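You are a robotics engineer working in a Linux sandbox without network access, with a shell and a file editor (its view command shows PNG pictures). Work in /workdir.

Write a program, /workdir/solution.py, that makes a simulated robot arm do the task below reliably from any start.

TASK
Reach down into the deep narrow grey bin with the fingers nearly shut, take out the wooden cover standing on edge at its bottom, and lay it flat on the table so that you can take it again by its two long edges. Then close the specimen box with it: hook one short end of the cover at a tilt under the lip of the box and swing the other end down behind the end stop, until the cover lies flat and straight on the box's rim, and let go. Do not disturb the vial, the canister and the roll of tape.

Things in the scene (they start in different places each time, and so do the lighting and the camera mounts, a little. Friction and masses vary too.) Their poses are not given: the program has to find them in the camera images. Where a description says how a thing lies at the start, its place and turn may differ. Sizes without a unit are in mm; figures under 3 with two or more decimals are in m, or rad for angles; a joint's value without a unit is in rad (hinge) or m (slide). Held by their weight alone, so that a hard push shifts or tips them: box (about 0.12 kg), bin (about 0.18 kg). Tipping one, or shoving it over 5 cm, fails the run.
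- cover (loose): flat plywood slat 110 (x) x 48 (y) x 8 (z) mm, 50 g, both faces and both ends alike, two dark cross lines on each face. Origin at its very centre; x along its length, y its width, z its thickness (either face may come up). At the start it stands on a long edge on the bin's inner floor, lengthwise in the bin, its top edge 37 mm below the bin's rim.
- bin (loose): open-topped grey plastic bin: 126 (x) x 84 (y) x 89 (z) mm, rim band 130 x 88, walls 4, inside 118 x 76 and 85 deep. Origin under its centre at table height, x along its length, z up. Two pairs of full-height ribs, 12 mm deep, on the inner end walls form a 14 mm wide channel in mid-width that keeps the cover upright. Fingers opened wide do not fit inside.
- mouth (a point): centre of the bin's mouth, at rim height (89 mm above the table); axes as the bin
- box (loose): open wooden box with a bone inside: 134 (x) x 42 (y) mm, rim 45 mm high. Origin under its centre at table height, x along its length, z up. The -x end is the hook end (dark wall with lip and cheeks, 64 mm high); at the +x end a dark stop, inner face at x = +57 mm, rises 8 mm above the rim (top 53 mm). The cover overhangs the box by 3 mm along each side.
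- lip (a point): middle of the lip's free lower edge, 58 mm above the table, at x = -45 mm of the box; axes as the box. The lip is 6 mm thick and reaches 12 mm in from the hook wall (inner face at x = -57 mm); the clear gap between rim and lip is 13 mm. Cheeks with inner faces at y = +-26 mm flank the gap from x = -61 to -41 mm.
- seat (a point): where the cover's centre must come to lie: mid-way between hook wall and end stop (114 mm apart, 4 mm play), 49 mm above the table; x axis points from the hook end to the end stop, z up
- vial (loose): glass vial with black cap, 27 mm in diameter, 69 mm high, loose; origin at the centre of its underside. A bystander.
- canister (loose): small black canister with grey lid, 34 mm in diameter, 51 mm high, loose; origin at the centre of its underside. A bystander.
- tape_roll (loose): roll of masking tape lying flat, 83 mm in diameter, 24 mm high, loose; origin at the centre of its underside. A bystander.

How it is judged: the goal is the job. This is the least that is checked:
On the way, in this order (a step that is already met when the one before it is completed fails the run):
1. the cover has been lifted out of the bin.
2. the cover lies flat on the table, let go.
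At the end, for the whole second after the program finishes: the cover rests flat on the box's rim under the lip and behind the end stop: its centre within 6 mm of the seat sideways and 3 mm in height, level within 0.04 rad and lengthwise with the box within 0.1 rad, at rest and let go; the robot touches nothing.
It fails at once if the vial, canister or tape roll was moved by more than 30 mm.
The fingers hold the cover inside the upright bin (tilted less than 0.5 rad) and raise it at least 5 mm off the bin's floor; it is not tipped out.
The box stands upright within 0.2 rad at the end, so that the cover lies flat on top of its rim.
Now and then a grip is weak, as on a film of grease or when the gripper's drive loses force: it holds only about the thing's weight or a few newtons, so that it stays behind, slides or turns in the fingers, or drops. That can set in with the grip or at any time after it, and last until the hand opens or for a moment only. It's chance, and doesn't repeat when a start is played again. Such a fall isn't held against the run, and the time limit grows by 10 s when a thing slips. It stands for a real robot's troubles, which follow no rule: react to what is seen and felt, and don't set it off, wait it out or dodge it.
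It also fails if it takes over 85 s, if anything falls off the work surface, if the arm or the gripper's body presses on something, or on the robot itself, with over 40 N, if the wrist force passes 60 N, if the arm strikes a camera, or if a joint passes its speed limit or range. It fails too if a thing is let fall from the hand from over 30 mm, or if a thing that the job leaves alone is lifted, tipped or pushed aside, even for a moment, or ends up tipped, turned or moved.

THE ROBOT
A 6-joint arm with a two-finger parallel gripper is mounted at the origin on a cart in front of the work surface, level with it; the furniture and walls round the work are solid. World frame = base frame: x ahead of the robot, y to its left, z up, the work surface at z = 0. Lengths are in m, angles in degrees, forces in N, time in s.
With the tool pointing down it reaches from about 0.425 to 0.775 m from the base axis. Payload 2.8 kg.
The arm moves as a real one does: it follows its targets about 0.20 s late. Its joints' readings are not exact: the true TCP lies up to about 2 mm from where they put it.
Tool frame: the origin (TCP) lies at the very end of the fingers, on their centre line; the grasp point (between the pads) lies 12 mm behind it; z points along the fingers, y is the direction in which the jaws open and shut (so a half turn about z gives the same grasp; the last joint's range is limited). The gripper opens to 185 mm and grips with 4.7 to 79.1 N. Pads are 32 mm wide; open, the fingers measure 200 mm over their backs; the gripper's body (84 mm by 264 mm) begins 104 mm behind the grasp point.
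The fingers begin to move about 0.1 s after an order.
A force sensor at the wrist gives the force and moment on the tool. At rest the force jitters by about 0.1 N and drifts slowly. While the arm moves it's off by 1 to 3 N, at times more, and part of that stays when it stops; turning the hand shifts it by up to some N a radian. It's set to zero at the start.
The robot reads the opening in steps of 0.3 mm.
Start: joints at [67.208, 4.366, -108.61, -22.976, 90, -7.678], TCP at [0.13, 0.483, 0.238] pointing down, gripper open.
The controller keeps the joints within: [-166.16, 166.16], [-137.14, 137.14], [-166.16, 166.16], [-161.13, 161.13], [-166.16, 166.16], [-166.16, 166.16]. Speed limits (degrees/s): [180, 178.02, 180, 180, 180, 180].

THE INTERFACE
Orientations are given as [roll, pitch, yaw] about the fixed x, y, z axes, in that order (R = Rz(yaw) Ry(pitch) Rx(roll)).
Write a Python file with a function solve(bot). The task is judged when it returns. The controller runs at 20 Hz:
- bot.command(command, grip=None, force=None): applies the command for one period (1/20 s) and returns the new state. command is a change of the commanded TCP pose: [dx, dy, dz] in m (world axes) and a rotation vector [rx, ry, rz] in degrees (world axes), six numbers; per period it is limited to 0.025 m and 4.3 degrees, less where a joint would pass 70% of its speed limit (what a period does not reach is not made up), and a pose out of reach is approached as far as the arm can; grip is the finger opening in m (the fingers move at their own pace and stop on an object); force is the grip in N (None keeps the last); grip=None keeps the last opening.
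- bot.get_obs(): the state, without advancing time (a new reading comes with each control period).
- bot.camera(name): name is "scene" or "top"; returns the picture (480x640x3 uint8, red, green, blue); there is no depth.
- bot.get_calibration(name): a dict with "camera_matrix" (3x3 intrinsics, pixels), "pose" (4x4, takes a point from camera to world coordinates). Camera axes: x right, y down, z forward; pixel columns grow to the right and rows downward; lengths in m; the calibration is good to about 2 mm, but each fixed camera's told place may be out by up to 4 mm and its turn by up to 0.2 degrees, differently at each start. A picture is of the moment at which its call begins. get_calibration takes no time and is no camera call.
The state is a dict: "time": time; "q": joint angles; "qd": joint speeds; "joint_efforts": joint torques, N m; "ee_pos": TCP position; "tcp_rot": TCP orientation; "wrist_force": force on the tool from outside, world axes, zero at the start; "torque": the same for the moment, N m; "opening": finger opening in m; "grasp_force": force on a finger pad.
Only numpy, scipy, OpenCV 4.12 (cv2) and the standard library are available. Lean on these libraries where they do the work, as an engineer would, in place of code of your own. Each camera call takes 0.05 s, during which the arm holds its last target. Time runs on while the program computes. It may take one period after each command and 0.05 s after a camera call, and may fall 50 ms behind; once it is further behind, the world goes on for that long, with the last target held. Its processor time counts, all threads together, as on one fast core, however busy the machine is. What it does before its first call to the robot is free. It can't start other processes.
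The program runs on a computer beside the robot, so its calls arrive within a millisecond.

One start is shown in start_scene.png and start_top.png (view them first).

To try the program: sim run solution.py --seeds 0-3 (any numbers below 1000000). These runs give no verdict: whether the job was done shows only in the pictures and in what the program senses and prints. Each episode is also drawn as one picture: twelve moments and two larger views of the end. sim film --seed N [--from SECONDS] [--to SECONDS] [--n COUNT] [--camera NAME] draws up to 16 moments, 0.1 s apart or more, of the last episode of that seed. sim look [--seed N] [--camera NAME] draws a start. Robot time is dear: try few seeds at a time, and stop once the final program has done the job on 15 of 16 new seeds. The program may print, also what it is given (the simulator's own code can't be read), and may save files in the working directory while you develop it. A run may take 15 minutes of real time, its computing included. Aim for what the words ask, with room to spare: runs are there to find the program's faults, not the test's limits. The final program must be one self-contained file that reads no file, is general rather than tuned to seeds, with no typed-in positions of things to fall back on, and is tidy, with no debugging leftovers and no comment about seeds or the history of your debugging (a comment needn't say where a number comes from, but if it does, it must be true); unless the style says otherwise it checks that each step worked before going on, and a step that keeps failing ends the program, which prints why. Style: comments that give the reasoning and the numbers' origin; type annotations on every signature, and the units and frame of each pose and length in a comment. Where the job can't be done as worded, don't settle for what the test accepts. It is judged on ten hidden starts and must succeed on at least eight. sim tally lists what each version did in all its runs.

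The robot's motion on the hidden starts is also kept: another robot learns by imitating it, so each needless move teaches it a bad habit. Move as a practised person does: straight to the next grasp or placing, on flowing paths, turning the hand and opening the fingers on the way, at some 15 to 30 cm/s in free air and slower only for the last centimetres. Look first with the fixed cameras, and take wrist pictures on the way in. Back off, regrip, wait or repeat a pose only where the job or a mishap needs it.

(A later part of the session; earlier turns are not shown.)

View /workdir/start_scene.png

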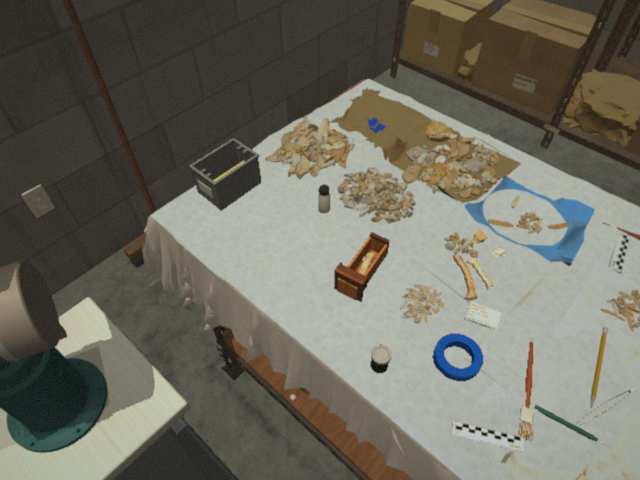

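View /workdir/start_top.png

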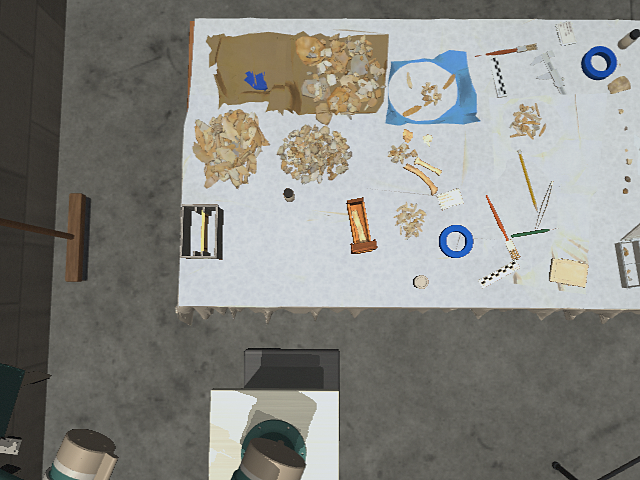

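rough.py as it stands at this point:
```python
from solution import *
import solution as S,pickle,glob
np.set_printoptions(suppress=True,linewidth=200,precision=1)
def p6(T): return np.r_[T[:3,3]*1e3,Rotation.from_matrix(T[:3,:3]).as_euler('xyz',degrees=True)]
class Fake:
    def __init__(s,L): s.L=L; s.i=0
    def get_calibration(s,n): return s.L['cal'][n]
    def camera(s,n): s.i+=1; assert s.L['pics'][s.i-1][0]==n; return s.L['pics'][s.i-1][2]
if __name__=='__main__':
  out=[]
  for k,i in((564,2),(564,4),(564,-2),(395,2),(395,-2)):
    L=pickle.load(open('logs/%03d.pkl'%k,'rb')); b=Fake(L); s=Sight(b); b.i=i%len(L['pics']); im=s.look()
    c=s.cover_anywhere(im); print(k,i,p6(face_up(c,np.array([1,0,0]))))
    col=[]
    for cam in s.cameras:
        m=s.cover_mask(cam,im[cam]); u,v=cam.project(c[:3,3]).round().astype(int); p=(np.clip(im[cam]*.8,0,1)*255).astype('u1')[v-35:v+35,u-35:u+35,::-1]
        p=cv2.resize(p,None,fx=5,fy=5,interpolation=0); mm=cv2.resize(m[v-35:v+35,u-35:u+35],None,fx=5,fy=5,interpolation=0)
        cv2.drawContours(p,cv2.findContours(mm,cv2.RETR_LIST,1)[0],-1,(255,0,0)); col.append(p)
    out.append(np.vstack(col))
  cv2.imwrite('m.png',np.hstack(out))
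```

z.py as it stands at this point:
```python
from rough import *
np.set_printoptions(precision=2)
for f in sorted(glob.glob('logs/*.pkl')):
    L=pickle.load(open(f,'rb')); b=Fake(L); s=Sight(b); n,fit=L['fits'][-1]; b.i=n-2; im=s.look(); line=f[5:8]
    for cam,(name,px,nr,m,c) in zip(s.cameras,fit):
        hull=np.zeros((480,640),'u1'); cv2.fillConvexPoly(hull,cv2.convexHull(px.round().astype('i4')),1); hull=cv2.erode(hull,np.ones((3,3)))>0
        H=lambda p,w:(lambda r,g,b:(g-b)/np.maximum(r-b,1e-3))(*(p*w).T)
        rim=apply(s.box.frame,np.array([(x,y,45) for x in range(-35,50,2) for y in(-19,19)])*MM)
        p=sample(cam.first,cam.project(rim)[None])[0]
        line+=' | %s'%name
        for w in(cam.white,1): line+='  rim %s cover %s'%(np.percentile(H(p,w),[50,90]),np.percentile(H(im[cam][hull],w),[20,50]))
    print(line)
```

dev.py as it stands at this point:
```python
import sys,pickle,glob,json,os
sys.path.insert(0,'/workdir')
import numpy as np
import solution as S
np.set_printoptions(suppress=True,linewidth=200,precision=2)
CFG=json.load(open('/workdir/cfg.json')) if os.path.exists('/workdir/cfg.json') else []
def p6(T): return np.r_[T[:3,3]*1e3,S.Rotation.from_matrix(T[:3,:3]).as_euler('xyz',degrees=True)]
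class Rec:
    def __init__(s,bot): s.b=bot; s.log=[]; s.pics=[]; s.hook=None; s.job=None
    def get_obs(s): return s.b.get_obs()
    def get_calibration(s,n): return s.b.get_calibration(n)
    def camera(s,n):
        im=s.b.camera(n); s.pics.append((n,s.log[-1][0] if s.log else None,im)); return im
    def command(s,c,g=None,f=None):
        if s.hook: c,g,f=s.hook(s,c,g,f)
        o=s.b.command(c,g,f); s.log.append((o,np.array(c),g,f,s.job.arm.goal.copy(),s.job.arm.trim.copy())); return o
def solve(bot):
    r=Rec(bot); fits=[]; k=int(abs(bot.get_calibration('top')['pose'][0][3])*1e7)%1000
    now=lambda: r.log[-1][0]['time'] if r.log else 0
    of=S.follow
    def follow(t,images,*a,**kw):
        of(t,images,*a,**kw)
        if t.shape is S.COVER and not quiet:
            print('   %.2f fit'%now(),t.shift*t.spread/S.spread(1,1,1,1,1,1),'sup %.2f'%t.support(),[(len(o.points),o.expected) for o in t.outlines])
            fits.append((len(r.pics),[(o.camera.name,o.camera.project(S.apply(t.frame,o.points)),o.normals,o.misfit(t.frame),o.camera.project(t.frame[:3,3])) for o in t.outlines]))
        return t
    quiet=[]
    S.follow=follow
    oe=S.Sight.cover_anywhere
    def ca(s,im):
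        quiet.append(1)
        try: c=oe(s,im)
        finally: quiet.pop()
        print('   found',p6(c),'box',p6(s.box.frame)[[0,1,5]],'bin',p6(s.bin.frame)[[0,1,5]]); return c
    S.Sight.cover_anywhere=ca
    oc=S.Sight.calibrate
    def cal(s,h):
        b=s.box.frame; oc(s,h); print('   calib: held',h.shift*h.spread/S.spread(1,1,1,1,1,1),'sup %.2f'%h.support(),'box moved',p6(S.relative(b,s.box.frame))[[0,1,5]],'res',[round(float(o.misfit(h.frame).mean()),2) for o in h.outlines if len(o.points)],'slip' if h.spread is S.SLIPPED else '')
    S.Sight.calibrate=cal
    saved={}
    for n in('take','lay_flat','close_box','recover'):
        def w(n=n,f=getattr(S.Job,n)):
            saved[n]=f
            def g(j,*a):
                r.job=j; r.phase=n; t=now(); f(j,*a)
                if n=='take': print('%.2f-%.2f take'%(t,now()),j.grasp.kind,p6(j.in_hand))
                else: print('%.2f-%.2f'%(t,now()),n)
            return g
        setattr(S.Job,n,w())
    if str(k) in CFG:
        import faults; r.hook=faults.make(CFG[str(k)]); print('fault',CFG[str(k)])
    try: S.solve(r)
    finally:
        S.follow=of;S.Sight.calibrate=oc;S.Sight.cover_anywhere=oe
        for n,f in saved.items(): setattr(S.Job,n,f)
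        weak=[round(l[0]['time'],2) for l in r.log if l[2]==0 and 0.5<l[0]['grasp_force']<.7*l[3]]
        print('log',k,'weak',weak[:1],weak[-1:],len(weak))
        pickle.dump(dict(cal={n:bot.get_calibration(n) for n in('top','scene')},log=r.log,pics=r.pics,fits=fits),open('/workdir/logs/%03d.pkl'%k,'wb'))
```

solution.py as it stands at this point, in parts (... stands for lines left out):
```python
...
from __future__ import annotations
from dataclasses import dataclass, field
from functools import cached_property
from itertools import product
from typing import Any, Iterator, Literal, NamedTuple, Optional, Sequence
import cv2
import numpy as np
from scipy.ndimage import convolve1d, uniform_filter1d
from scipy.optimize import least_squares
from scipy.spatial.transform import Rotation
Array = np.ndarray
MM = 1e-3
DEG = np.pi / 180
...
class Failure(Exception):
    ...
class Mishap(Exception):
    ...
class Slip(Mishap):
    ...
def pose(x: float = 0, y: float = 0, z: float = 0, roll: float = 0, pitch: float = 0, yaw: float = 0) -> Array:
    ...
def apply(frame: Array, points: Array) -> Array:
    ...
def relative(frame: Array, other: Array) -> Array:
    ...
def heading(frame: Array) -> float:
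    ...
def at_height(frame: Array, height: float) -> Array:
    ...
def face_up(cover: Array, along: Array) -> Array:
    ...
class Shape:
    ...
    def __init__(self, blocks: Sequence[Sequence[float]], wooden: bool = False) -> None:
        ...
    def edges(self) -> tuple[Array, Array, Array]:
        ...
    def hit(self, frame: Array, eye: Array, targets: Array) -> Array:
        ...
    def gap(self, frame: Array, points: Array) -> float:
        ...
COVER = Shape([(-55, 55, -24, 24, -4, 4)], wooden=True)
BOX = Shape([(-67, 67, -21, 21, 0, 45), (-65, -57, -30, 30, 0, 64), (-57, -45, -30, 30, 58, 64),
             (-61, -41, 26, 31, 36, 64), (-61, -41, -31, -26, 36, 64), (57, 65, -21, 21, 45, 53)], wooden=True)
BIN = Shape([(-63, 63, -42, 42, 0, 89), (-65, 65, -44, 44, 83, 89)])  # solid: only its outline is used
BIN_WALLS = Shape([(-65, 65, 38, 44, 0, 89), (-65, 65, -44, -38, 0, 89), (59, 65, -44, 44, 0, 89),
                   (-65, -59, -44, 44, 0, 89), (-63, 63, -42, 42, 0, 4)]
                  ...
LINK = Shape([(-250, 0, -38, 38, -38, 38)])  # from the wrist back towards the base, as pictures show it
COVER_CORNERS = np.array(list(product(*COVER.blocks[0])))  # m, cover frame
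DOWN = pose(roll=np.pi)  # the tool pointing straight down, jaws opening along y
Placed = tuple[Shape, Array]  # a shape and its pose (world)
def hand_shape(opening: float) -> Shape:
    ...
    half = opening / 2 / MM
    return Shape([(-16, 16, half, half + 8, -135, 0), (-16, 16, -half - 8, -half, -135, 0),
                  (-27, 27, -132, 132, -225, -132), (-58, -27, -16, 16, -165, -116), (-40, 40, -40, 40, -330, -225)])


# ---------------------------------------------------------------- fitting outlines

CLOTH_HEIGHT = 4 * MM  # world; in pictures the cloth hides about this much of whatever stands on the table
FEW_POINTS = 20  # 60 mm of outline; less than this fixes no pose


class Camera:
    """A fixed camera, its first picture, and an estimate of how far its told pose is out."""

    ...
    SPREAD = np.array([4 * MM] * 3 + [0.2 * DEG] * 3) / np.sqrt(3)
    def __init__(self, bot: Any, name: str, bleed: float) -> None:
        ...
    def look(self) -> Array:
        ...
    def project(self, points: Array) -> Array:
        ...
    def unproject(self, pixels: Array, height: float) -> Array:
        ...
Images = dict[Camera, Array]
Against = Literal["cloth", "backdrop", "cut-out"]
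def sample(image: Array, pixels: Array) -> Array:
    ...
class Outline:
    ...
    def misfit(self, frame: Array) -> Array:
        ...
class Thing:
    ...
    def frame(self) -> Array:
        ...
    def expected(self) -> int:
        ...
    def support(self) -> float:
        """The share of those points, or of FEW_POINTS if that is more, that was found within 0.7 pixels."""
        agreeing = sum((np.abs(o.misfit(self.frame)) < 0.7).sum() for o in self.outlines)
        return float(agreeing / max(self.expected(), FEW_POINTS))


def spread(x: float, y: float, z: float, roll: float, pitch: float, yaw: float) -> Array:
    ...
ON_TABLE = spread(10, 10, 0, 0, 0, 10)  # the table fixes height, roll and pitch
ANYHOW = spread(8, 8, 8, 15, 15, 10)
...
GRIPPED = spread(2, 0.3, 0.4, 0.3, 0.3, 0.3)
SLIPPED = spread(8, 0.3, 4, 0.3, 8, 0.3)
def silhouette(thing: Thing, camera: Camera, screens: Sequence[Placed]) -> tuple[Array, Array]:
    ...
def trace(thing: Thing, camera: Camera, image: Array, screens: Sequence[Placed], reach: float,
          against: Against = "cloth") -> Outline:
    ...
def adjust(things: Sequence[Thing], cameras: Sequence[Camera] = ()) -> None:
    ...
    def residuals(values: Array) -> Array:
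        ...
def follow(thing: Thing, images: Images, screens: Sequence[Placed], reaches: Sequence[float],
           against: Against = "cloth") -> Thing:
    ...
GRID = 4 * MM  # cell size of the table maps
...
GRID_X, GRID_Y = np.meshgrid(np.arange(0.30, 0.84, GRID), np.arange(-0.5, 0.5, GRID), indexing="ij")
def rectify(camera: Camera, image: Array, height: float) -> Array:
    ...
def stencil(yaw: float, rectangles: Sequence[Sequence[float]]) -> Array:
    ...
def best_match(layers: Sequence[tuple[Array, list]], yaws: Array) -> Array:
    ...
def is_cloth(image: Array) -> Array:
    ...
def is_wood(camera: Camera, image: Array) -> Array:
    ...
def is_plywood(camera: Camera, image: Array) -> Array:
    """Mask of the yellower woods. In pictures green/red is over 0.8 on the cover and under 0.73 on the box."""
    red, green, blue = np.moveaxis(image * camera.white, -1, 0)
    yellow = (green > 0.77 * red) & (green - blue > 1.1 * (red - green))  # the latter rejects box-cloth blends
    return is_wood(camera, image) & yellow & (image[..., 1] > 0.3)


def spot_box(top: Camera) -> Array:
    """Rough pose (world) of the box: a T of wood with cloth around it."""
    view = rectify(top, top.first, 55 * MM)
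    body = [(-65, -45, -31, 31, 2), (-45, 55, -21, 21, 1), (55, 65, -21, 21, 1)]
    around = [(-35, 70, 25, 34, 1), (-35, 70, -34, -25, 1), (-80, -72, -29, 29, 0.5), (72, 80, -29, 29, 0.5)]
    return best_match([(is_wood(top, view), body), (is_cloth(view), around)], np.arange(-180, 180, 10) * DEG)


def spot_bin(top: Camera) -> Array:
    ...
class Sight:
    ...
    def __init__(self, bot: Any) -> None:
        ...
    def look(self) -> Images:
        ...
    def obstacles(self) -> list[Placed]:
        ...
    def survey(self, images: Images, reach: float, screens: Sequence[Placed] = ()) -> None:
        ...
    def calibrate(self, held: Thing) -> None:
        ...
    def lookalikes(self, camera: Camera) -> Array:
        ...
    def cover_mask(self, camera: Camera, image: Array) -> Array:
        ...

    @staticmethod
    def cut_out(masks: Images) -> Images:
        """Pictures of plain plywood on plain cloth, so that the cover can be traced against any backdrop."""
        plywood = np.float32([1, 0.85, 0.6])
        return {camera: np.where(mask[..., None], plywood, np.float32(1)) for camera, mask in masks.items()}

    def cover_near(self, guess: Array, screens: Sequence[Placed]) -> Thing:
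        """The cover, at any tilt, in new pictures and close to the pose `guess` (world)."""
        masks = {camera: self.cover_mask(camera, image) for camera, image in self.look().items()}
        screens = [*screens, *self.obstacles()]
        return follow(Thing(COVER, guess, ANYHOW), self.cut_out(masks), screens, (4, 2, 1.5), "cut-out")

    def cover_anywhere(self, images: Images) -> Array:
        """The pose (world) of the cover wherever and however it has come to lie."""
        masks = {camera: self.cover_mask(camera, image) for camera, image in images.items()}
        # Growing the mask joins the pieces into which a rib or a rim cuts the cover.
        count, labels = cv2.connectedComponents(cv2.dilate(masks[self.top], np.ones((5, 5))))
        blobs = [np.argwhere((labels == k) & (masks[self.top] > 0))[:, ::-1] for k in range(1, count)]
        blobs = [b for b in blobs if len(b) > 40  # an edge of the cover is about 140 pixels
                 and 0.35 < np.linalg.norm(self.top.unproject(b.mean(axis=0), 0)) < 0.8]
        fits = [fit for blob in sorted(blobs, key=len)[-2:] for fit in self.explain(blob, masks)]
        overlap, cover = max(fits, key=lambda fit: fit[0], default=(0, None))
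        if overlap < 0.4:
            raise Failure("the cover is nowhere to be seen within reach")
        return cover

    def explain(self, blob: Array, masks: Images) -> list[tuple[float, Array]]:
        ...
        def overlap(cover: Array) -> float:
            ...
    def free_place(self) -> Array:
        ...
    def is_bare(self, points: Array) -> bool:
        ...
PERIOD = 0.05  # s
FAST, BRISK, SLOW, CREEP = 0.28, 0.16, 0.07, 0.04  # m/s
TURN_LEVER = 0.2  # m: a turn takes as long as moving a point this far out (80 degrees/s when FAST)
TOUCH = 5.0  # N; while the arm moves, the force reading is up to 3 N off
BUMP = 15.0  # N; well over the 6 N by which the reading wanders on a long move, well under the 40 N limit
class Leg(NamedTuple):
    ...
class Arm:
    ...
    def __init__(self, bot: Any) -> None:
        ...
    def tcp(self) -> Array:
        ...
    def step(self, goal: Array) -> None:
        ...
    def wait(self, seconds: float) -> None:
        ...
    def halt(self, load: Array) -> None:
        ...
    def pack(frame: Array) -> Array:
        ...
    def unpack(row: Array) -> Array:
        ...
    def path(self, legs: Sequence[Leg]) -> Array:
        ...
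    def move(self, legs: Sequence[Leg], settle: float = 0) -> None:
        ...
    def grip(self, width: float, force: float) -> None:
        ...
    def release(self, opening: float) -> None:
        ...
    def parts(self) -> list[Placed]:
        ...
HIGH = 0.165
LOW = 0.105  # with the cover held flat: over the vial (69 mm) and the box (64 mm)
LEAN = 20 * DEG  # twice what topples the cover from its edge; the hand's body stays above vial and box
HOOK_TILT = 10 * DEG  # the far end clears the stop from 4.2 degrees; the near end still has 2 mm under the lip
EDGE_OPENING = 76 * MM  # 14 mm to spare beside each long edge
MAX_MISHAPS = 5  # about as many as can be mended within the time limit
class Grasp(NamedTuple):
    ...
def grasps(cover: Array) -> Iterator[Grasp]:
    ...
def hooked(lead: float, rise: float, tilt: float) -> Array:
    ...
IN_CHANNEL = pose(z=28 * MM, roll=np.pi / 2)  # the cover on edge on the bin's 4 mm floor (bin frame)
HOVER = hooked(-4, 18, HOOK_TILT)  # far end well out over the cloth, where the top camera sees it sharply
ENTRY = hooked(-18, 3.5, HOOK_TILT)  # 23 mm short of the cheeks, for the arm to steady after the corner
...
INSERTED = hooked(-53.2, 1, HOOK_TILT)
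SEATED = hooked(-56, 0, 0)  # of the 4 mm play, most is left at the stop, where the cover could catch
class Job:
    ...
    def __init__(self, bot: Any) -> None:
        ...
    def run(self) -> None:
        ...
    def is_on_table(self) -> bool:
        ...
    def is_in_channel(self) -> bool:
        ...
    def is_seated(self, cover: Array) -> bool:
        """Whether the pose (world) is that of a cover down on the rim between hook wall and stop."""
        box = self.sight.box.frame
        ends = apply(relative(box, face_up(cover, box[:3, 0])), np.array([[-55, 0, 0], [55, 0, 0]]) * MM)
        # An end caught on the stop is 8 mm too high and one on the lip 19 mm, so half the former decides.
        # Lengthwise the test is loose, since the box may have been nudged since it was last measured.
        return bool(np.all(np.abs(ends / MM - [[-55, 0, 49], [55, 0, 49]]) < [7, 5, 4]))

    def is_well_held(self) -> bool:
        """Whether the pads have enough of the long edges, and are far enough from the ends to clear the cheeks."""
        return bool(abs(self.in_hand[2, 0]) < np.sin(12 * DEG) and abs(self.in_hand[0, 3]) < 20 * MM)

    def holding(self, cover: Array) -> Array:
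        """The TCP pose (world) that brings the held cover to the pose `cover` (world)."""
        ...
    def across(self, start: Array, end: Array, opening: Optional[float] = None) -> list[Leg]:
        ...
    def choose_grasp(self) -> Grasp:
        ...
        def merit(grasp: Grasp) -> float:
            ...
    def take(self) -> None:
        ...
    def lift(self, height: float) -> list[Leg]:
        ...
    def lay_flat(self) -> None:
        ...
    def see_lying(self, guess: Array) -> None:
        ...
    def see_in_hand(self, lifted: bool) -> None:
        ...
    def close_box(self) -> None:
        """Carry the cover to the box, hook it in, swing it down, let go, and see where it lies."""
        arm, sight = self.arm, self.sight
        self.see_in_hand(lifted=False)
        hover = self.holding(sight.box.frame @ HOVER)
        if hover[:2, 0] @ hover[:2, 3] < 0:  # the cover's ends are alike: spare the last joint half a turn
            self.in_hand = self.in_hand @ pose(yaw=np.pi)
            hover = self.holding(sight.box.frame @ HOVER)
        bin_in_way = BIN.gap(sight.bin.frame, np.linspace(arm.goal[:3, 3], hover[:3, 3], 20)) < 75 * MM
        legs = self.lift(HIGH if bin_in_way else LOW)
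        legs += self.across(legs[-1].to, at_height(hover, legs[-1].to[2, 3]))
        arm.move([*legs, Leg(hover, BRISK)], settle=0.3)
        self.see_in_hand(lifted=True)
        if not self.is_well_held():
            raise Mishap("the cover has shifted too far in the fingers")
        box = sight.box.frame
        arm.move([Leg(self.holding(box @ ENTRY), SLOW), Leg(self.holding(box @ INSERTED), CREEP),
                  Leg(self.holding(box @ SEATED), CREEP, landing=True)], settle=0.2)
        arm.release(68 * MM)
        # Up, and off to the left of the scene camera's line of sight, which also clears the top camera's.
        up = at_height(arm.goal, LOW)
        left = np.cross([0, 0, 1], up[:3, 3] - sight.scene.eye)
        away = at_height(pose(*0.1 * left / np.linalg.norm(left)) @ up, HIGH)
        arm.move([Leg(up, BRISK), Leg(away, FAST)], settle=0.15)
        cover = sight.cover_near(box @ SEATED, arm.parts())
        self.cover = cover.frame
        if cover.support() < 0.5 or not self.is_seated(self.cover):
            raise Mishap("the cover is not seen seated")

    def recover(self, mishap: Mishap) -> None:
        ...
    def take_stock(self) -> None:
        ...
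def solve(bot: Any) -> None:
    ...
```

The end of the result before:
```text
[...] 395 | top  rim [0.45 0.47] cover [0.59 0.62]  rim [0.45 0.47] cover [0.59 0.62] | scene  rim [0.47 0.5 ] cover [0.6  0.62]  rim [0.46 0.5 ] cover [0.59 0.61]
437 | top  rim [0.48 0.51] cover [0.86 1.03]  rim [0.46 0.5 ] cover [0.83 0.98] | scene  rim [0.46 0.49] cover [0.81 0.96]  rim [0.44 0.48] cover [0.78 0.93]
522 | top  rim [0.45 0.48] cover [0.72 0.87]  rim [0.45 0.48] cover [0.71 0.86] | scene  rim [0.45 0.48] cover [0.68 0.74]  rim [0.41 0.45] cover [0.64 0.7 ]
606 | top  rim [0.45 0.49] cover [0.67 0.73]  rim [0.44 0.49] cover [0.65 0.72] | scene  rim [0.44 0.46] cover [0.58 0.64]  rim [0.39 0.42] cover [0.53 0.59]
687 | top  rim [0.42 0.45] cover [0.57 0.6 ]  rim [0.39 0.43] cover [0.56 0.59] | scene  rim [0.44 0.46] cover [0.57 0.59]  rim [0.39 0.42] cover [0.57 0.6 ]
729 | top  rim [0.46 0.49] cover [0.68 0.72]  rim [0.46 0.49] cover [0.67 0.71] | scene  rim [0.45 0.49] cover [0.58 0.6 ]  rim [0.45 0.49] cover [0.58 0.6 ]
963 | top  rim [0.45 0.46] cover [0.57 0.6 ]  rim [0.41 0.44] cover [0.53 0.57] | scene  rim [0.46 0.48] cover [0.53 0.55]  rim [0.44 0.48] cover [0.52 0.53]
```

```bash
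cd /workdir; python3 - <<'E'
s=open('solution.py').read()
def rep(a,b):
    global s
    assert s.count(a)>=1,a
    s=s.replace(a,b)
def between(a,b,new):
    global s
    i=s.index(a); j=s.index(b,i); s=s[:i]+new+s[j:]
between('''    """Mask of the yellower woods''','\n\ndef spot_box','''    """Mask of the yellower woods. In pictures the cover's green is nearer its red, the box's nearer its blue."""
    red, green, blue = np.moveaxis(image * camera.white, -1, 0)
    return is_wood(camera, image) & (2 * green > red + blue) & (green > 0.75 * red) & (image[..., 1] > 0.3)
''')
between('''        """The share of those points''','''        return float(agreeing''','''        """The share of those points, or of FEW_POINTS if that is more, that was found where the pose puts them:
        within 0.7 pixels, or twice that for a point with a quarter of the trust."""
        agreeing = sum((np.abs(o.misfit(self.frame)) * np.sqrt(o.trust) < 0.7).sum() for o in self.outlines)
''')
rep("ANYHOW = ","ON_BOX = spread(4, 4, 4, 1, 4, 3)  # either end may be propped up, but the rim keeps it level across\nANYHOW = ")
between('    def cover_near','    def cover_anywhere','''    def cover_on_box(self, screens: Sequence[Placed]) -> Thing:
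        """The cover on or near its seat, from new pictures in which `screens` hide a part of it."""
        masks = {camera: self.cover_mask(camera, image) for camera, image in self.look().items()}
        cover = Thing(COVER, self.box.frame @ pose(z=49 * MM), ON_BOX)
        return follow(cover, self.cut_out(masks), [*screens, *self.obstacles()], (4, 2, 1.5), "cut-out")

''')
rep("sight.cover_near(box @ SEATED, arm.parts())","sight.cover_on_box(arm.parts())")
between('''        # An end caught on the stop''','''    def is_well_held''','''        # An end caught on the lip is 19 mm too high and one on the stop 8 mm; half of that decides. Otherwise
        # the test is loose, since the box may have been nudged since it was last measured.
        return bool(np.all(np.abs(ends / MM - [[-55, 0, 49], [55, 0, 49]]) < [[7, 6, 9], [7, 6, 4]]))

''')
between('''        # Up, and off to the left''','''        arm.move([Leg(up, BRISK), Leg(away''','''        # Up, back and a little away from the scene camera, so that both cameras see past the hand.
        up = at_height(arm.goal, LOW)
        sideways = -np.sign(relative(up, pose(*sight.scene.eye))[1, 3])
        away = at_height(up @ pose(-80 * MM, sideways * 50 * MM), HIGH)
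''')
open('solution.py','w').write(s)
E
cat > z.py <<'E'
from rough import *
for f in sorted(glob.glob('logs/*.pkl')):
    L=pickle.load(open(f,'rb')); b=Fake(L); s=Sight(b); n,fit=L['fits'][-1]; b.i=n-2
    o=L['pics'][n-2][1]; a=Arm.__new__(Arm); a.state=o
    c=s.cover_on_box(a.parts()); print(f,(apply(relative(s.box.frame,c.frame),np.array([[-55,0,0],[55,0,0]])*MM)/MM-[[-55,0,49],[55,0,49]]).ravel(),round(c.support(),2))
E
python3 z.py; cat solution.py | sed -n '/^# -* moving/,$p'; awk 'length>120' solution.py
```

```text
logs/172.pkl [ 1.  -0.6 -0.1  1.  -1.5  0.9] 0.92
logs/244.pkl [-0.6  0.9  1.  -0.7 -1.2  2.6] 0.82
logs/395.pkl [ 0.7  0.4 -2.   0.6 -0.3  3.1] 0.91
logs/437.pkl [-0.2  1.4 -0.9 -0.3 -0.1  2.8] 0.93
logs/522.pkl [ 0.2  3.  -1.1  0.1  1.2  2.6] 0.92
logs/606.pkl [-0.2  2.8 -2.2 -0.3  1.   2. ] 0.94
logs/687.pkl [ 1.1 -0.6 -0.4  1.1 -1.6  0.8] 0.92
logs/729.pkl [ 0.3 -1.  -0.6  0.3 -2.1  1.5] 0.91
logs/963.pkl [ 0.2  2.2 -0.1  0.2  1.4  1.5] 0.82
# ---------------------------------------------------------------- moving

PERIOD = 0.05  # s
FAST, BRISK, SLOW, CREEP = 0.28, 0.16, 0.07, 0.04  # m/s
TURN_LEVER = 0.2  # m: a turn takes as long as moving a point this far out (80 degrees/s when FAST)
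TOUCH = 5.0  # N; while the arm moves, the force reading is up to 3 N off
BUMP = 15.0  # N; well over the 6 N by which the reading wanders on a long move, well under the 40 N limit


class Leg(NamedTuple):
    """A straight stretch of a path."""

    to: Array  # TCP pose, world
    speed: float  # m/s
    opening: Optional[float] = None  # m, to be reached by the end of the leg
    landing: bool = False  # whether a light push from below is the expected end of the path


class Arm:
    """Smooth, guarded motion of the TCP."""

    def __init__(self, bot: Any) -> None:
        self.bot = bot
        self.state = bot.get_obs()
        self.goal = self.tcp  # pose, world: where the path has got to
        self.sent = self.tcp  # pose, world: the controller's target, which is the goal plus the trim
        self.due = self.goal[:3, 3].copy()  # m, world: where the lagging arm should be by now
        self.trim = np.zeros(3)  # m, world
        self.opening = float(self.state["opening"])  # m, as ordered
        self.force = 20.0  # N, as ordered
        self.held_width: Optional[float] = None  # m; set while the cover is meant to be in the fingers

    @property
    def tcp(self) -> Array:
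        """The TCP's pose (world) as the joints report it."""
        return pose(*self.state["ee_pos"], *np.multiply(self.state["tcp_rot"], DEG))

    def step(self, goal: Array) -> None:
        """Head for the TCP pose `goal` (world) for one period."""
        # Joint friction leaves the arm 1 to 2 mm off a slow path; the trim integrates that error away.
        if np.linalg.norm(self.goal[:3, 3] - self.due) < 12 * MM:
            error = np.clip(self.due - self.state["ee_pos"], -1.5 * MM, 1.5 * MM)
            self.trim = np.clip(self.trim + 0.15 * error, -3 * MM, 3 * MM)
        else:
            self.trim *= 0.8
        target = pose(*self.trim) @ goal
        turn = Rotation.from_matrix(target[:3, :3] @ self.sent[:3, :3].T).as_rotvec(degrees=True)
        before = self.state["time"]
        self.state = self.bot.command([*(target[:3, 3] - self.sent[:3, 3]), *turn], self.opening, self.force)
        # As measured, the arm closes about 30% of the way to its previous target in each period.
        self.due += (self.goal[:3, 3] - self.due) * (1 - 0.7 ** ((self.state["time"] - before) / PERIOD))
        self.goal, self.sent = goal, target
        if self.held_width is not None and self.state["opening"] < self.held_width - 4 * MM:
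            self.held_width = None
            raise Slip("the cover slipped out of the fingers")

    def wait(self, seconds: float) -> None:
        """Hold the goal while the arm catches up."""
        for _ in range(round(seconds / PERIOD)):
            self.step(self.goal)

    def halt(self, load: Array) -> None:
        """Stop where the arm is, giving way by 2 mm to the force `load` (N, world) to take it off."""
        here = pose(*2 * MM * load / np.linalg.norm(load)) @ self.tcp
        periods = int(np.linalg.norm(here[:3, 3] - self.goal[:3, 3]) / (20 * MM)) + 1  # within the step limit
        for row in np.linspace(self.pack(self.goal), self.pack(here), periods + 1)[1:]:
            self.trim, self.due = np.zeros(3), np.array(self.state["ee_pos"])
            self.step(self.unpack(row))
        self.wait(0.15)

    @staticmethod
    def pack(frame: Array) -> Array:
        """A TCP pose (world) as position (m) and rotation vector (rad) from pointing down."""
        return np.r_[frame[:3, 3], Rotation.from_matrix((frame @ DOWN)[:3, :3]).as_rotvec()]

    @staticmethod
    def unpack(row: Array) -> Array:
        """The inverse of `pack`."""
        frame = pose(*row[:3])
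        frame[:3, :3] = Rotation.from_rotvec(row[3:6]).as_matrix()
        return frame @ DOWN

    def path(self, legs: Sequence[Leg]) -> Array:
        """One row (packed pose, opening in m, landing flag) for each period of a path flowing through the legs."""
        knots, times = [np.r_[self.pack(self.goal), self.opening, 0]], [0.0]
        for leg in legs:
            knots.append(np.r_[self.pack(leg.to), knots[-1][6] if leg.opening is None else leg.opening, leg.landing])
            change = knots[-1] - knots[-2]
            length = max(np.linalg.norm(change[:3]), TURN_LEVER * np.linalg.norm(change[3:6]))
            times.append(times[-1] + length / leg.speed + 1e-6)
        clock = np.arange(-3, times[-1] / PERIOD + 4) * PERIOD
        rows = np.column_stack([np.interp(clock, times, column) for column in np.transpose(knots)])
        # Averaging over 0.35 s eases the start and the stop and rounds each corner in step with its speed.
        return uniform_filter1d(uniform_filter1d(rows, 5, axis=0, mode="nearest"), 3, axis=0, mode="nearest")[1:]

    def move(self, legs: Sequence[Leg], settle: float = 0) -> None:
        """Follow the legs and hold for `settle` s, or until touching down. A hard push on the way is a mishap."""
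        rows = self.path(legs)
        before = np.array(self.state["wrist_force"])
        for row in [*rows, *[rows[-1]] * round(settle / PERIOD)]:
            self.opening = float(row[6])
            self.step(self.unpack(row))
            force = np.array(self.state["wrist_force"])
            load = force - before
            if row[7] > 0.5 and min(load[2], force[2]) > TOUCH:
                self.halt(load)
                return
            # The reading itself must be large too: coming off a contact changes it just as much.
            if np.linalg.norm(load) > BUMP and np.linalg.norm(force) > BUMP - TOUCH:
                self.halt(load)
                raise Mishap("the hand met something")

    def grip(self, width: float, force: float) -> None:
        """Close on something `width` (m) across with `force` (N), and check that it is there."""
        self.opening, self.force = 0.0, force
        for _ in range(30):
            previous = self.state["opening"]
            self.step(self.goal)
            if self.state["opening"] < MM or (self.state["grasp_force"] > 1 and previous - self.state["opening"] < MM):
                break
        if abs(self.state["opening"] - width) > 4 * MM:
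            self.release(self.state["opening"] + 12 * MM)
            raise Mishap("the fingers did not close squarely on the cover")
        self.held_width = width

    def release(self, opening: float) -> None:
        """Open the fingers to `opening` (m) and wait until they are nearly there."""
        self.held_width, self.opening = None, opening
        for _ in range(20):
            self.step(self.goal)
            if self.state["opening"] > opening - 8 * MM:
                break

    def parts(self) -> list[Placed]:
        """The hand and the link behind the wrist, as they are now: what may hide the cover from a camera."""
        wrist = apply(self.tcp, np.array([0, 0, -0.28]))  # m, world
        return [(hand_shape(self.state["opening"]), self.tcp), (LINK, pose(*wrist, yaw=self.state["q"][0] * DEG))]


# ---------------------------------------------------------------- the job

# TCP heights (m, world) for crossing the table. A cover held by its faces may slide until it hangs 48 mm
# below the fingertips and must still clear the bin (89 mm); the rest allows for the rounded corners.
HIGH = 0.165
LOW = 0.105  # with the cover held flat: over the vial (69 mm) and the box (64 mm)
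LEAN = 20 * DEG  # twice what topples the cover from its edge; the hand's body stays above vial and box
HOOK_TILT = 10 * DEG  # the far end clears the stop from 4.2 degrees; the near end still has 2 mm under the lip
EDGE_OPENING = 76 * MM  # 14 mm to spare beside each long edge
MAX_MISHAPS = 5  # about as many as can be mended within the time limit


class Grasp(NamedTuple):
    """A way of taking the cover."""

    kind: str  # by its "faces", long "edges" or "ends"
    tcp: Array  # pose, world
    opening: float  # m, on the way in
    width: float  # m, when shut on the cover


def grasps(cover: Array) -> Iterator[Grasp]:
    """Ways of taking the cover at the pose `cover` (world), the more useful first."""
    # With the tool's x axis pointing away from the base, the last joint stays near the middle of its range.
    cover = face_up(cover, cover[:3, 3] * [1, 1, 0])
    x, y, z = cover[:3, 3]
    level = pose(x, y, z, yaw=heading(cover))
    offsets = np.array([0, 15, -15, 30, -30, 45, -45]) * MM  # along the cover
    if cover[2, 2] > np.cos(40 * DEG):
        # Fingertips 3 mm past the underside if there is room. On the table they stop 2 mm short of it,
        # which is as much as the TCP may be out.
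        for offset, opening, depth in product(offsets, (EDGE_OPENING, 58 * MM), (7 * MM, 2 * MM)):
            yield Grasp("edges", cover @ pose(offset, 0, -depth) @ DOWN, opening, 48 * MM)
    else:
        # The jaws square to the faces, the fingers as near upright as that allows.
        jaws = cover[:3, 2] * np.copysign(1, cover[:3, 2] @ (level @ DOWN)[:3, 1])
        fingers = jaws * jaws[2] - [0, 0, 1]
        fingers /= np.linalg.norm(fingers)
        square = pose(x, y, z)
        square[:3, :3] = np.column_stack([np.cross(jaws, fingers), jaws, fingers])
        # For choice 6 mm past the middle, so that it has far to slide, with 9 mm to spare on each side.
        for offset, (depth, opening) in product(offsets, ((6 * MM, 26 * MM), (-12 * MM, 20 * MM))):
            yield Grasp("faces", pose(*offset * cover[:3, 0]) @ square @ pose(z=depth), opening, 8 * MM)
    # The last resort, for a cover so close to something that no finger fits beside it.
    if abs(cover[2, 0]) < np.sin(15 * DEG):
        turn = np.copysign(np.pi / 2, -relative(pose(yaw=np.arctan2(y, x)), level)[1, 0])
        for offset in np.array([0, 8, -8, 14, -14]) * MM:
            yield Grasp("ends", level @ pose(0, offset, -2 * MM, yaw=turn) @ DOWN, 130 * MM, 110 * MM)


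def hooked(lead: float, rise: float, tilt: float) -> Array:
    """The cover's pose (box frame) with the lower edge of its leading end at x = `lead` mm, `rise` mm above
    the rim, and its other end raised by `tilt` (rad)."""
    return pose(lead * MM, 0, (45 + rise) * MM, pitch=-tilt) @ pose(55 * MM, 0, 4 * MM)


IN_CHANNEL = pose(z=28 * MM, roll=np.pi / 2)  # the cover on edge on the bin's 4 mm floor (bin frame)
HOVER = hooked(-4, 18, HOOK_TILT)  # far end well out over the cloth, where the top camera sees it sharply
ENTRY = hooked(-18, 3.5, HOOK_TILT)  # 23 mm short of the cheeks, for the arm to steady after the corner
# The hook wall is at x = -57 mm. Joint friction carries the cover about 3 mm further in as the swing begins,
# so it is left that short. It goes in low, since brushing the rim does no harm and meeting the lip does.
INSERTED = hooked(-53.2, 1, HOOK_TILT)
SEATED = hooked(-56, 0, 0)  # of the 4 mm play, most is left at the stop, where the cover could catch


class Job:
    """The steps of the task, and what is known of the cover between them."""

    def __init__(self, bot: Any) -> None:
        self.sight = Sight(bot)
        self.place = self.sight.free_place()  # pose, world
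        self.arm = Arm(bot)
        self.cover = self.sight.bin.frame @ IN_CHANNEL  # pose, world: where the cover last rested
        self.in_hand = np.eye(4)  # the cover's pose in the tool frame, while it is held
        self.grasp: Optional[Grasp] = None

    def run(self) -> None:
        """Work until the cover is seen seated, taking stock after each mishap."""
        mishaps: list[Mishap] = []
        trouble: Optional[Mishap] = None
        while len(mishaps) <= MAX_MISHAPS:
            try:
                if trouble is not None:
                    self.recover(trouble)
                    trouble = None
                if self.is_seated(self.cover):
                    return
                self.take()
                if self.grasp.kind == "edges" and self.is_on_table() and self.is_well_held():
                    self.close_box()
                    continue
                off_the_box = BOX.gap(self.sight.box.frame, apply(self.cover, COVER.edges[0])) < 5 * MM
                self.lay_flat()
                if off_the_box:  # which may have shifted it
                    self.take_stock()
            except Mishap as mishap:
                print(f"{self.arm.state['time']:.1f} s: {mishap}")
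                trouble = mishap
                mishaps.append(mishap)
        raise Failure(f"{len(mishaps)} mishaps, the last being that {trouble}")

    def is_on_table(self) -> bool:
        """Whether the cover was last seen lying flat on the table, which puts its centre at exactly 4 mm."""
        return bool(np.isclose(self.cover[2, 3], 4 * MM))

    def is_in_channel(self) -> bool:
        """Whether the cover was last seen between the bin's ribs; beside them it would be 14 mm or more aside."""
        return bool(np.linalg.norm((self.cover - self.sight.bin.frame @ IN_CHANNEL)[:3, 3]) < 10 * MM)

    def is_seated(self, cover: Array) -> bool:
        """Whether the pose (world) is that of a cover down on the rim between hook wall and stop."""
        box = self.sight.box.frame
        ends = apply(relative(box, face_up(cover, box[:3, 0])), np.array([[-55, 0, 0], [55, 0, 0]]) * MM)
        # An end caught on the lip is 19 mm too high and one on the stop 8 mm; half of that decides. Otherwise
        # the test is loose, since the box may have been nudged since it was last measured.
        return bool(np.all(np.abs(ends / MM - [[-55, 0, 49], [55, 0, 49]]) < [[7, 6, 9], [7, 6, 4]]))

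    def is_well_held(self) -> bool:
        """Whether the pads have enough of the long edges, and are far enough from the ends to clear the cheeks."""
        return bool(abs(self.in_hand[2, 0]) < np.sin(12 * DEG) and abs(self.in_hand[0, 3]) < 20 * MM)

    def holding(self, cover: Array) -> Array:
        """The TCP pose (world) that brings the held cover to the pose `cover` (world)."""
        return cover @ np.linalg.inv(self.in_hand)

    def across(self, start: Array, end: Array, opening: Optional[float] = None) -> list[Leg]:
        """Legs between two TCP poses (world), bowed outwards where a straight line would pass near the base."""
        legs = []
        for row in np.linspace(Arm.pack(start), Arm.pack(end), 7)[1:]:
            nearest = min(0.43, np.linalg.norm(start[:2, 3]), np.linalg.norm(end[:2, 3]))  # m; reach is from 0.425
            row[:2] *= max(1, nearest / np.linalg.norm(row[:2]))
            legs.append(Leg(Arm.unpack(row), FAST))
        if opening is not None:
            openings = np.linspace(self.arm.opening, opening, len(legs) + 1)[1:]
            legs = [leg._replace(opening=value) for leg, value in zip(legs, openings)]
        return legs

    def choose_grasp(self) -> Grasp:
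        """The first grasp with room for the hand, or else the one that comes closest to having it."""
        def merit(grasp: Grasp) -> float:
            points, shut = (apply(grasp.tcp, hand_shape(width).edges[0]) for width in (grasp.opening, grasp.width))
            if points[:, 2].min() < MM:
                return -1.0
            gap = min(shape.gap(where, np.vstack([points, shut])) for shape, where in self.sight.obstacles())
            # Low fingers off the bare table may come down on a bystander, so such a grasp is second best.
            low = points[points[:, 2] < 15 * MM]
            return min(gap, 2 * MM) - 1.5 * MM * (len(low) > 0 and not self.sight.is_bare(low))

        best_merit, best = 0.0, None
        for grasp in grasps(self.cover):
            value = merit(grasp)
            if value > best_merit:
                best_merit, best = value, grasp
            if value >= 2 * MM:
                break
        if best is None or not 0.38 < np.linalg.norm(best.tcp[:2, 3]) < 0.78:
            raise Failure("the cover lies where the fingers cannot get at it")
        return best

    def take(self) -> None:
        """Go to the cover and grip it."""
        arm, grasp = self.arm, self.choose_grasp()
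        self.grasp = grasp
        near = grasp.tcp @ pose(z=-12 * MM)
        if np.linalg.norm(arm.goal[:2, 3] - grasp.tcp[:2, 3]) < 20 * MM:  # already over it
            legs = [Leg(at_height(near, max(near[2, 3], arm.goal[2, 3] - 10 * MM)), SLOW, grasp.opening)]
        else:
            above = at_height(near, max(HIGH - 20 * MM, near[2, 3] + 30 * MM))
            legs = self.across(arm.goal, above, grasp.opening)
        arm.move([*legs, Leg(near, BRISK), Leg(grasp.tcp, SLOW, landing=grasp.tcp[2, 3] < 5 * MM)], settle=0.1)
        # The strip of an edge needs a firmer grip than the faces do to keep the cover from turning.
        arm.grip(grasp.width, 15 if grasp.kind == "faces" else 35)
        self.in_hand = relative(arm.tcp, face_up(self.cover, arm.tcp[:3, 0]))
        if grasp.kind != "ends":  # the pads have centred and squared it
            roll, pitch = np.pi / 2 if grasp.kind == "faces" else np.pi, -np.arcsin(self.in_hand[2, 0])
            self.in_hand = pose(self.in_hand[0, 3], 0, self.in_hand[2, 3], roll, pitch)

    def lift(self, height: float) -> list[Leg]:
        """Legs that take the held cover up to the TCP `height` (m, world), out from under the lip if need be."""
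        box, start, legs = self.sight.box.frame, self.arm.goal, []
        lead = face_up(start @ self.in_hand, box[:3, 0]) @ pose(x=-55 * MM)  # the end towards the hook, world
        local = relative(box, lead)
        if np.all(np.abs(local[:3, 3] / MM - [-50, 0, 50]) < [12, 15, 8]):
            # Just off the rim and tilted enough to pass the stop, then straight out.
            tilted = pose(z=2 * MM) @ lead @ pose(pitch=np.arcsin(local[2, 0]) - 8 * DEG) @ relative(lead, start)
            start = pose(*box[:3, 0] * (-32 * MM - local[0, 3])) @ tilted
            legs = [Leg(tilted, CREEP), Leg(start, CREEP)]
        return [*legs, Leg(at_height(start, start[2, 3] + 8 * MM), SLOW), Leg(at_height(start, height), BRISK)]

    def lay_flat(self) -> None:
        """Carry the cover to the free place, let it down, and see that it lies flat."""
        arm, kind = self.arm, self.grasp.kind
        place = face_up(self.place, self.place[:3, 3] * [1, 1, 0])
        over = at_height(place @ DOWN, 30 * MM)  # open fingers astride the lying cover, clear of it
        if kind == "ends":
            turn = heading(place) - heading(face_up(arm.goal @ self.in_hand, place[:3, 0]))
            down = pose(*place[:3, 3], yaw=heading(arm.goal) + turn) @ DOWN
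        else:
            # The hand is too wide to turn a cover held by its faces flat. It stands it on its edge, to one side
            # of the place and leaning away from the bin, and lets it sink after the opening finger.
            side = -np.sign(relative(place, self.sight.bin.frame)[1, 3]) if kind == "faces" else 0
            levelling = pose(pitch=np.clip(np.arcsin(self.in_hand[2, 0]), -LEAN, LEAN))
            down = place @ pose(y=-side * 18 * MM, roll=-side * LEAN) @ DOWN @ levelling
            down = pose(*-place[:3, 0] * relative(place, down @ self.in_hand)[0, 3]) @ down  # centred lengthwise
        lowest = apply(down @ self.in_hand, COVER_CORNERS)[:, 2].min()
        down = at_height(down, max(down[2, 3] - lowest, 2 * MM))
        # The crossing heights are for a cover that hangs 18 mm below the fingertips; one taken askew hangs lower.
        extra = max(arm.goal[2, 3] - apply(arm.goal @ self.in_hand, COVER_CORNERS)[:, 2].min() - 18 * MM, 0)
        legs = self.lift(HIGH + extra)
        legs += self.across(legs[-1].to, at_height(down, HIGH - 35 * MM + extra))
        # Slow from where a cover that has slid in the fingers would meet the table.
        arm.move([*legs, Leg(at_height(down, down[2, 3] + 30 * MM), BRISK, landing=True),
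                  Leg(down, SLOW, landing=True)], settle=0.15)
        if kind == "faces":
            arm.release(18 * MM)
            arm.move([Leg(over, 1.3 * SLOW, EDGE_OPENING)], settle=0.25)
        else:
            arm.release(self.grasp.width + 24 * MM)
            height = LOW if kind == "ends" else over[2, 3]  # from the ends, the hand has a quarter turn to make
            arm.move([Leg(at_height(arm.goal, height), BRISK), Leg(at_height(over, height), FAST, EDGE_OPENING)],
                     settle=0.25)
        self.see_lying(place)

    def see_lying(self, guess: Array) -> None:
        """Check that the cover lies flat on the table near the pose `guess` (world), and note exactly where."""
        screens = [*self.arm.parts(), *self.sight.obstacles()]
        cover = follow(Thing(COVER, guess, ON_TABLE), self.sight.look(), screens, (6, 3, 1.5), "backdrop")
        if cover.support() < 0.6:
            raise Mishap("the cover is not lying flat where it should be")
        self.cover = cover.frame

    def see_in_hand(self, lifted: bool) -> None:
        """Measure where the cover sits in the hand, and correct cameras and box by the same pictures."""
        self.arm.wait(2 * PERIOD)
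        tcp, screens, images = self.arm.tcp, [*self.arm.parts(), *self.sight.obstacles()], self.sight.look()
        guess = tcp @ self.in_hand
        # First a free fit, since the cameras' errors may still be several pixels.
        cover = follow(Thing(COVER, guess, SLIPPED + spread(0, 3, 0, 0, 0, 0)), images, screens, (6, 3, 1.5),
                       "backdrop")
        if lifted and cover.expected() < FEW_POINTS:
            return  # too much clutter behind it, so the measurement on the table stands
        if cover.support() < 0.5:
            raise Mishap("the cover is not where it should be in the hand")
        change = np.abs(cover.shift * cover.spread)
        # Smaller changes are within the free fit's scatter; the table is then the better gauge.
        slipped = lifted and (change[0] > 4 * MM or change[2] > 2.5 * MM or change[4] > 2.5 * DEG)
        cover = Thing(COVER, guess, SLIPPED if slipped else GRIPPED, outlines=cover.outlines)
        self.sight.calibrate(cover)
        self.in_hand = relative(tcp, cover.frame)

    def close_box(self) -> None:
        """Carry the cover to the box, hook it in, swing it down, let go, and see where it lies."""
        arm, sight = self.arm, self.sight
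        self.see_in_hand(lifted=False)
        hover = self.holding(sight.box.frame @ HOVER)
        if hover[:2, 0] @ hover[:2, 3] < 0:  # the cover's ends are alike: spare the last joint half a turn
            self.in_hand = self.in_hand @ pose(yaw=np.pi)
            hover = self.holding(sight.box.frame @ HOVER)
        bin_in_way = BIN.gap(sight.bin.frame, np.linspace(arm.goal[:3, 3], hover[:3, 3], 20)) < 75 * MM
        legs = self.lift(HIGH if bin_in_way else LOW)
        legs += self.across(legs[-1].to, at_height(hover, legs[-1].to[2, 3]))
        arm.move([*legs, Leg(hover, BRISK)], settle=0.3)
        self.see_in_hand(lifted=True)
        if not self.is_well_held():
            raise Mishap("the cover has shifted too far in the fingers")
        box = sight.box.frame
        arm.move([Leg(self.holding(box @ ENTRY), SLOW), Leg(self.holding(box @ INSERTED), CREEP),
                  Leg(self.holding(box @ SEATED), CREEP, landing=True)], settle=0.2)
        arm.release(68 * MM)
        # Up, back and a little away from the scene camera, so that both cameras see past the hand.
        up = at_height(arm.goal, LOW)
        sideways = -np.sign(relative(up, pose(*sight.scene.eye))[1, 3])
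        away = at_height(up @ pose(-80 * MM, sideways * 50 * MM), HIGH)
        arm.move([Leg(up, BRISK), Leg(away, FAST)], settle=0.15)
        cover = sight.cover_on_box(arm.parts())
        self.cover = cover.frame
        if cover.support() < 0.5 or not self.is_seated(self.cover):
            raise Mishap("the cover is not seen seated")

    def recover(self, mishap: Mishap) -> None:
        """End up with an empty hand and the cover's pose known."""
        arm = self.arm
        if isinstance(mishap, Slip):
            lost_at = arm.tcp[:3, 3]  # m, world
            arm.wait(0.4)  # for the fingers to finish closing
            if arm.state["opening"] > 5 * MM:  # they have caught it again, on edge and hanging low
                self.grasp = self.grasp._replace(kind="faces")
                self.in_hand, arm.held_width = pose(z=15 * MM, roll=np.pi / 2), 8 * MM
            elif np.linalg.norm(lost_at[:2] - self.grasp.tcp[:2, 3]) < 8 * MM:  # it stayed behind as the hand rose
                if self.is_in_channel() and lost_at[2] < 0.1:  # its lower edge never left the ribs
                    arm.release(self.grasp.opening)
                    return
                if self.is_on_table():
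                    arm.move([Leg(at_height(self.grasp.tcp, 35 * MM), SLOW, self.grasp.opening)], settle=0.2)
                    self.see_lying(self.cover)
                    return
        if arm.held_width is not None:
            self.lay_flat()
        self.take_stock()

    def take_stock(self) -> None:
        """Move the empty hand aside and find the box, the bin and the cover anew."""
        arm, sight = self.arm, self.sight
        # Out of both cameras' way: 50 degrees round to the left, the side away from the scene camera.
        aside = pose(yaw=50 * DEG) @ pose(0.47, 0, 0.22) @ DOWN
        up = at_height(arm.goal, max(arm.goal[2, 3], HIGH))
        arm.move([Leg(up, BRISK), *self.across(up, aside)], settle=0.2)
        images = sight.look()
        sight.survey(images, 8)
        self.cover = sight.cover_anywhere(images)
        sight.survey(images, 2, [(COVER, self.cover)])  # again, without the outlines that are really the cover's
        # That pose may be some 4 mm and 10 degrees out. The ribs or the table, if they hold it, fix it better.
        if self.is_in_channel():
            self.cover = sight.bin.frame @ IN_CHANNEL
        elif self.cover[2, 3] < 13 * MM and abs(self.cover[2, 2]) > np.cos(20 * DEG):
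            guess = pose(*self.cover[:2, 3], 4 * MM, yaw=heading(self.cover))
            cover = follow(Thing(COVER, guess, ON_TABLE), images, sight.obstacles(), (3, 1.5), "backdrop")
            if cover.support() > 0.6:
                self.cover = cover.frame


def solve(bot: Any) -> None:
    """Do the task, or print why it could not be done."""
    try:
        Job(bot).run()
        print("The cover is seated on the box.")
    except Failure as failure:
        print(f"Giving up: {failure}.")
```

```bash
cd /workdir; python3 - <<'E'
s=open('solution.py').read()
def rep(a,b):
    global s
    assert s.count(a)==1,a
    s=s.replace(a,b)
def between(a,b,new):
    global s
    i=s.index(a); j=s.index(b,i); s=s[:i]+new+s[j:]
between('''        # An end caught on the lip''','''    def is_well_held''','''        # An end caught on the lip is 19 mm too high and one on the stop 8 mm; a seated one reads up to 3 mm high.
        # Otherwise the test is loose, since the box may have been nudged since it was last measured.
        return bool(np.all(np.abs(ends / MM - [[-55, 0, 49], [55, 0, 49]]) < [[7, 6, 9], [7, 6, 5.5]]))

''')
rep("# Joint friction leaves the arm 1 to 2 mm off a slow path; the trim integrates that error away.","# The arm strays up to 3 mm from a slow path, most where a joint reverses; the trim integrates that away.")
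rep("Joint friction carries the cover about 3 mm further in as the swing begins,\n# so it is left that short.","Joints reverse as the swing begins, which takes the cover about 3 mm further\n# in, so it is left that short.")
rep("It goes in low, since brushing the rim does no harm and meeting the lip does.","It goes in low, as brushing the rim does no harm and meeting the lip does.")
rep("the cloth hides about this much of whatever stands on the table","the uneven cloth hides 4 to 7 mm of whatever stands on the table")
rep('''        legs = []
        for row in np.linspace(Arm.pack(start), Arm.pack(end), 7)[1:]:
            nearest = min(0.43, np.linalg.norm(start[:2, 3]), np.linalg.norm(end[:2, 3]))  # m; reach is from 0.425
''','''        nearest = min(0.43, np.linalg.norm(start[:2, 3]), np.linalg.norm(end[:2, 3]))  # m; reach is from 0.425
        legs = []
        for row in np.linspace(Arm.pack(start), Arm.pack(end), 7)[1:]:
''')
rep('''"""Legs between two TCP poses (world), bowed outwards where a straight line would pass near the base."""''','''"""Legs between two TCP poses (world), bowed outwards where a straight line would pass near the base,
        with the fingers going to `opening` (m) on the way."""''')
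between("        bin_in_way = ","        legs += self.across(legs[-1].to, at_height(hover","""        # The way is higher only if it draws nearer to the bin, to within the cover's half diagonal and a margin.
        way = np.linspace(arm.goal[:3, 3], hover[:3, 3], 20)  # m, world
        bin_in_way = BIN.gap(sight.bin.frame, way) < min(75 * MM, BIN.gap(sight.bin.frame, way[:1]) - 3 * MM)
        legs = self.lift(HIGH if bin_in_way else LOW)
""")
rep('''        mishaps: list[Mishap] = []
        trouble: Optional[Mishap] = None
        while len(mishaps) <= MAX_MISHAPS:
''','''        mishaps = 0
        trouble: Optional[Mishap] = None
        while mishaps <= MAX_MISHAPS:
''')
rep('''                trouble = mishap
                mishaps.append(mishap)
        raise Failure(f"{len(mishaps)} mishaps''','''                trouble, mishaps = mishap, mishaps + 1
        raise Failure(f"{mishaps} mishaps''')
rep('''                    self.close_box()
                    continue
                off_the_box = BOX.gap(self.sight.box.frame, apply(self.cover, COVER.edges[0])) < 5 * MM
''','''                    self.close_box()
                    return
                off_the_box = BOX.gap(self.sight.box.frame, apply(self.cover, COVER.edges[0])) < 5 * MM
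''')
rep('''        self.cover = cover.frame
        if cover.support() < 0.5 or not self.is_seated(self.cover):''','''        if cover.support() < 0.5 or not self.is_seated(cover.frame):''')
# a round of the loop that ends without a mishap and without the cover closed must also be counted
rep('''        while mishaps <= MAX_MISHAPS:
            try:''','''        for _ in range(MAX_ROUNDS):
            try:''')
rep('''        mishaps = 0
''','')
rep('''trouble, mishaps = mishap, mishaps + 1
        raise Failure(f"{mishaps} mishaps, the last being that {trouble}")''','''trouble = mishap
        raise Failure(f"the box is still open after {MAX_ROUNDS} tries; {trouble or 'the cover is hard to get at'}")''')
rep("MAX_MISHAPS = 5  # about as many as can be mended within the time limit","MAX_ROUNDS = 8  # takings of the cover: two if all goes well, and about as many more as the time limit allows")
rep('''"""Measure where the cover sits in the hand, and correct cameras and box by the same pictures."""''','''"""Measure where the cover sits in the hand, and correct cameras and box by the same pictures.
        Once it has been `lifted` off the table, it may also have slid or turned in the fingers."""''')
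rep("# The strip of an edge needs a firmer grip than the faces do to keep the cover from turning.","# Grips in N, for a cover of 0.5 N: the narrow edges need more than the faces to keep it from turning.")
open('solution.py','w').write(s)
s=open('dev.py').read()
s=s.replace("    if str(k) in CFG:","""    if CFG.get('ends'):
        og=S.grasps; used=[]
        def g2(c):
            if c[2,3]<.005 and not used:
                used.append(1); return (g for g in og(c) if g.kind=='ends')
            return og(c)
        S.grasps=g2
    if str(k) in CFG:""")
open('dev.py','w').write(s)
E
awk 'length>120' solution.py; echo '{"ends":1}' > cfg.json; sim run dev.py --seeds 2-3
```

```text
seed 2: ran (30.16 s, 0.46 s of it while the program computed)
  peaks (forces smoothed over 0.04 s; joint_speed as a share of its limit): {'wrist_N': 10.64, 'joint_speed': 0.45}
  printed:
    0.00-5.11 take faces [-0.29  0.   -5.28 90.   -0.26  0.  ]
       9.81 fit [ 1.13  2.8   0.    0.    0.   -0.  ] sup 0.99 [(15, 15), (69, 70)]
    5.11-9.81 lay_flat
    9.81-15.31 take ends [  -2.77   -2.24   -1.14 -179.83    0.23  -89.89]
       20.61 fit [-0.17 -3.45  0.    0.    0.    0.11] sup 1.00 [(35, 35), (108, 108)]
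    15.31-20.61 lay_flat
    20.61-22.31 take edges [ -0.13   0.    -1.45 180.    -0.22   0.  ]
       22.41 fit [-0.44  3.56  0.59  0.   -0.73  0.02] sup 0.98 [(9, 9), (43, 44)]
       calib: held [-0.36  0.06  0.05  0.01  0.01  0.01] sup 0.98 box moved [-0.02 -3.56 -0.04] res [0.07, -0.02] 
       24.56 fit [ 0.45  0.02  0.49 -0.01 -1.17 -0.01] sup 0.96 [(42, 44), (46, 47)]
       calib: held [ 0.46  0.04  0.08 -0.08 -0.14  0.12] sup 0.96 box moved [-0.05 -0.13 -0.01] res [-0.0, 0.1] 
       28.76 fit [ 1.16 -0.86 -0.55 -0.46 -0.93 -0.02] sup 0.91 [(84, 84), (81, 81)]
    22.31-28.76 close_box
    The cover is seated on the box.
    log 564 weak [5.01] [15.26] 2
seed 3: ran (29.08 s, 0.78 s of it while the program computed)
  peaks (forces smoothed over 0.04 s; joint_speed as a share of its limit): {'wrist_N': 36.87, 'joint_speed': 0.58}
  printed:
    0.00-4.07 take faces [-0.21  0.   -5.3  90.   -0.23  0.  ]
       8.37 fit [-1.81  0.74  0.    0.    0.   -0.03] sup 1.00 [(18, 18), (77, 77)]
    4.07-8.37 lay_flat
    13.8 s: the fingers did not close squarely on the cover
    14.2 s: the hand met something
       found [505.72 -12.52   7.6   -9.53   0.73   4.09] box [ 507.38 -155.02    3.79] bin [508.8  121.91 -22.71]
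       17.42 fit [ 0.39  0.54  0.    0.    0.   -0.37] sup 0.97 [(106, 110), (108, 108)]
    14.17-17.42 recover
    17.42-21.13 take edges [  0.1    0.    -1.38 180.    -0.21   0.  ]
       21.23 fit [-0.12 -1.52  0.59 -0.01 -0.81  0.  ] sup 0.96 [(20, 22), (54, 55)]
       calib: held [-0.03 -0.02 -0.01 -0.01 -0.02  0.03] sup 0.96 box moved [0.26 1.13 0.01] res [-0.01, 0.19] 
       23.48 fit [ 0.93  0.88 -0.06 -0.01 -1.34  0.08] sup 0.93 [(47, 47), (23, 23)]
       calib: held [ 0.84  0.13  0.07  0.   -0.02  0.17] sup 0.97 box moved [-0.29 -0.47 -0.03] res [0.01, 0.16] 
       27.68 fit [ 0.    1.02  0.46 -0.7  -1.24 -0.67] sup 0.97 [(128, 129), (76, 76)]
    21.13-27.68 close_box
    The cover is seated on the box.
    log 395 weak [13.62] [13.62] 1
seed 2 drawn, picture: /workdir/pics/film_48_2.png
seed 3 drawn, picture: /workdir/pics/film_48_3.png
2 run
```

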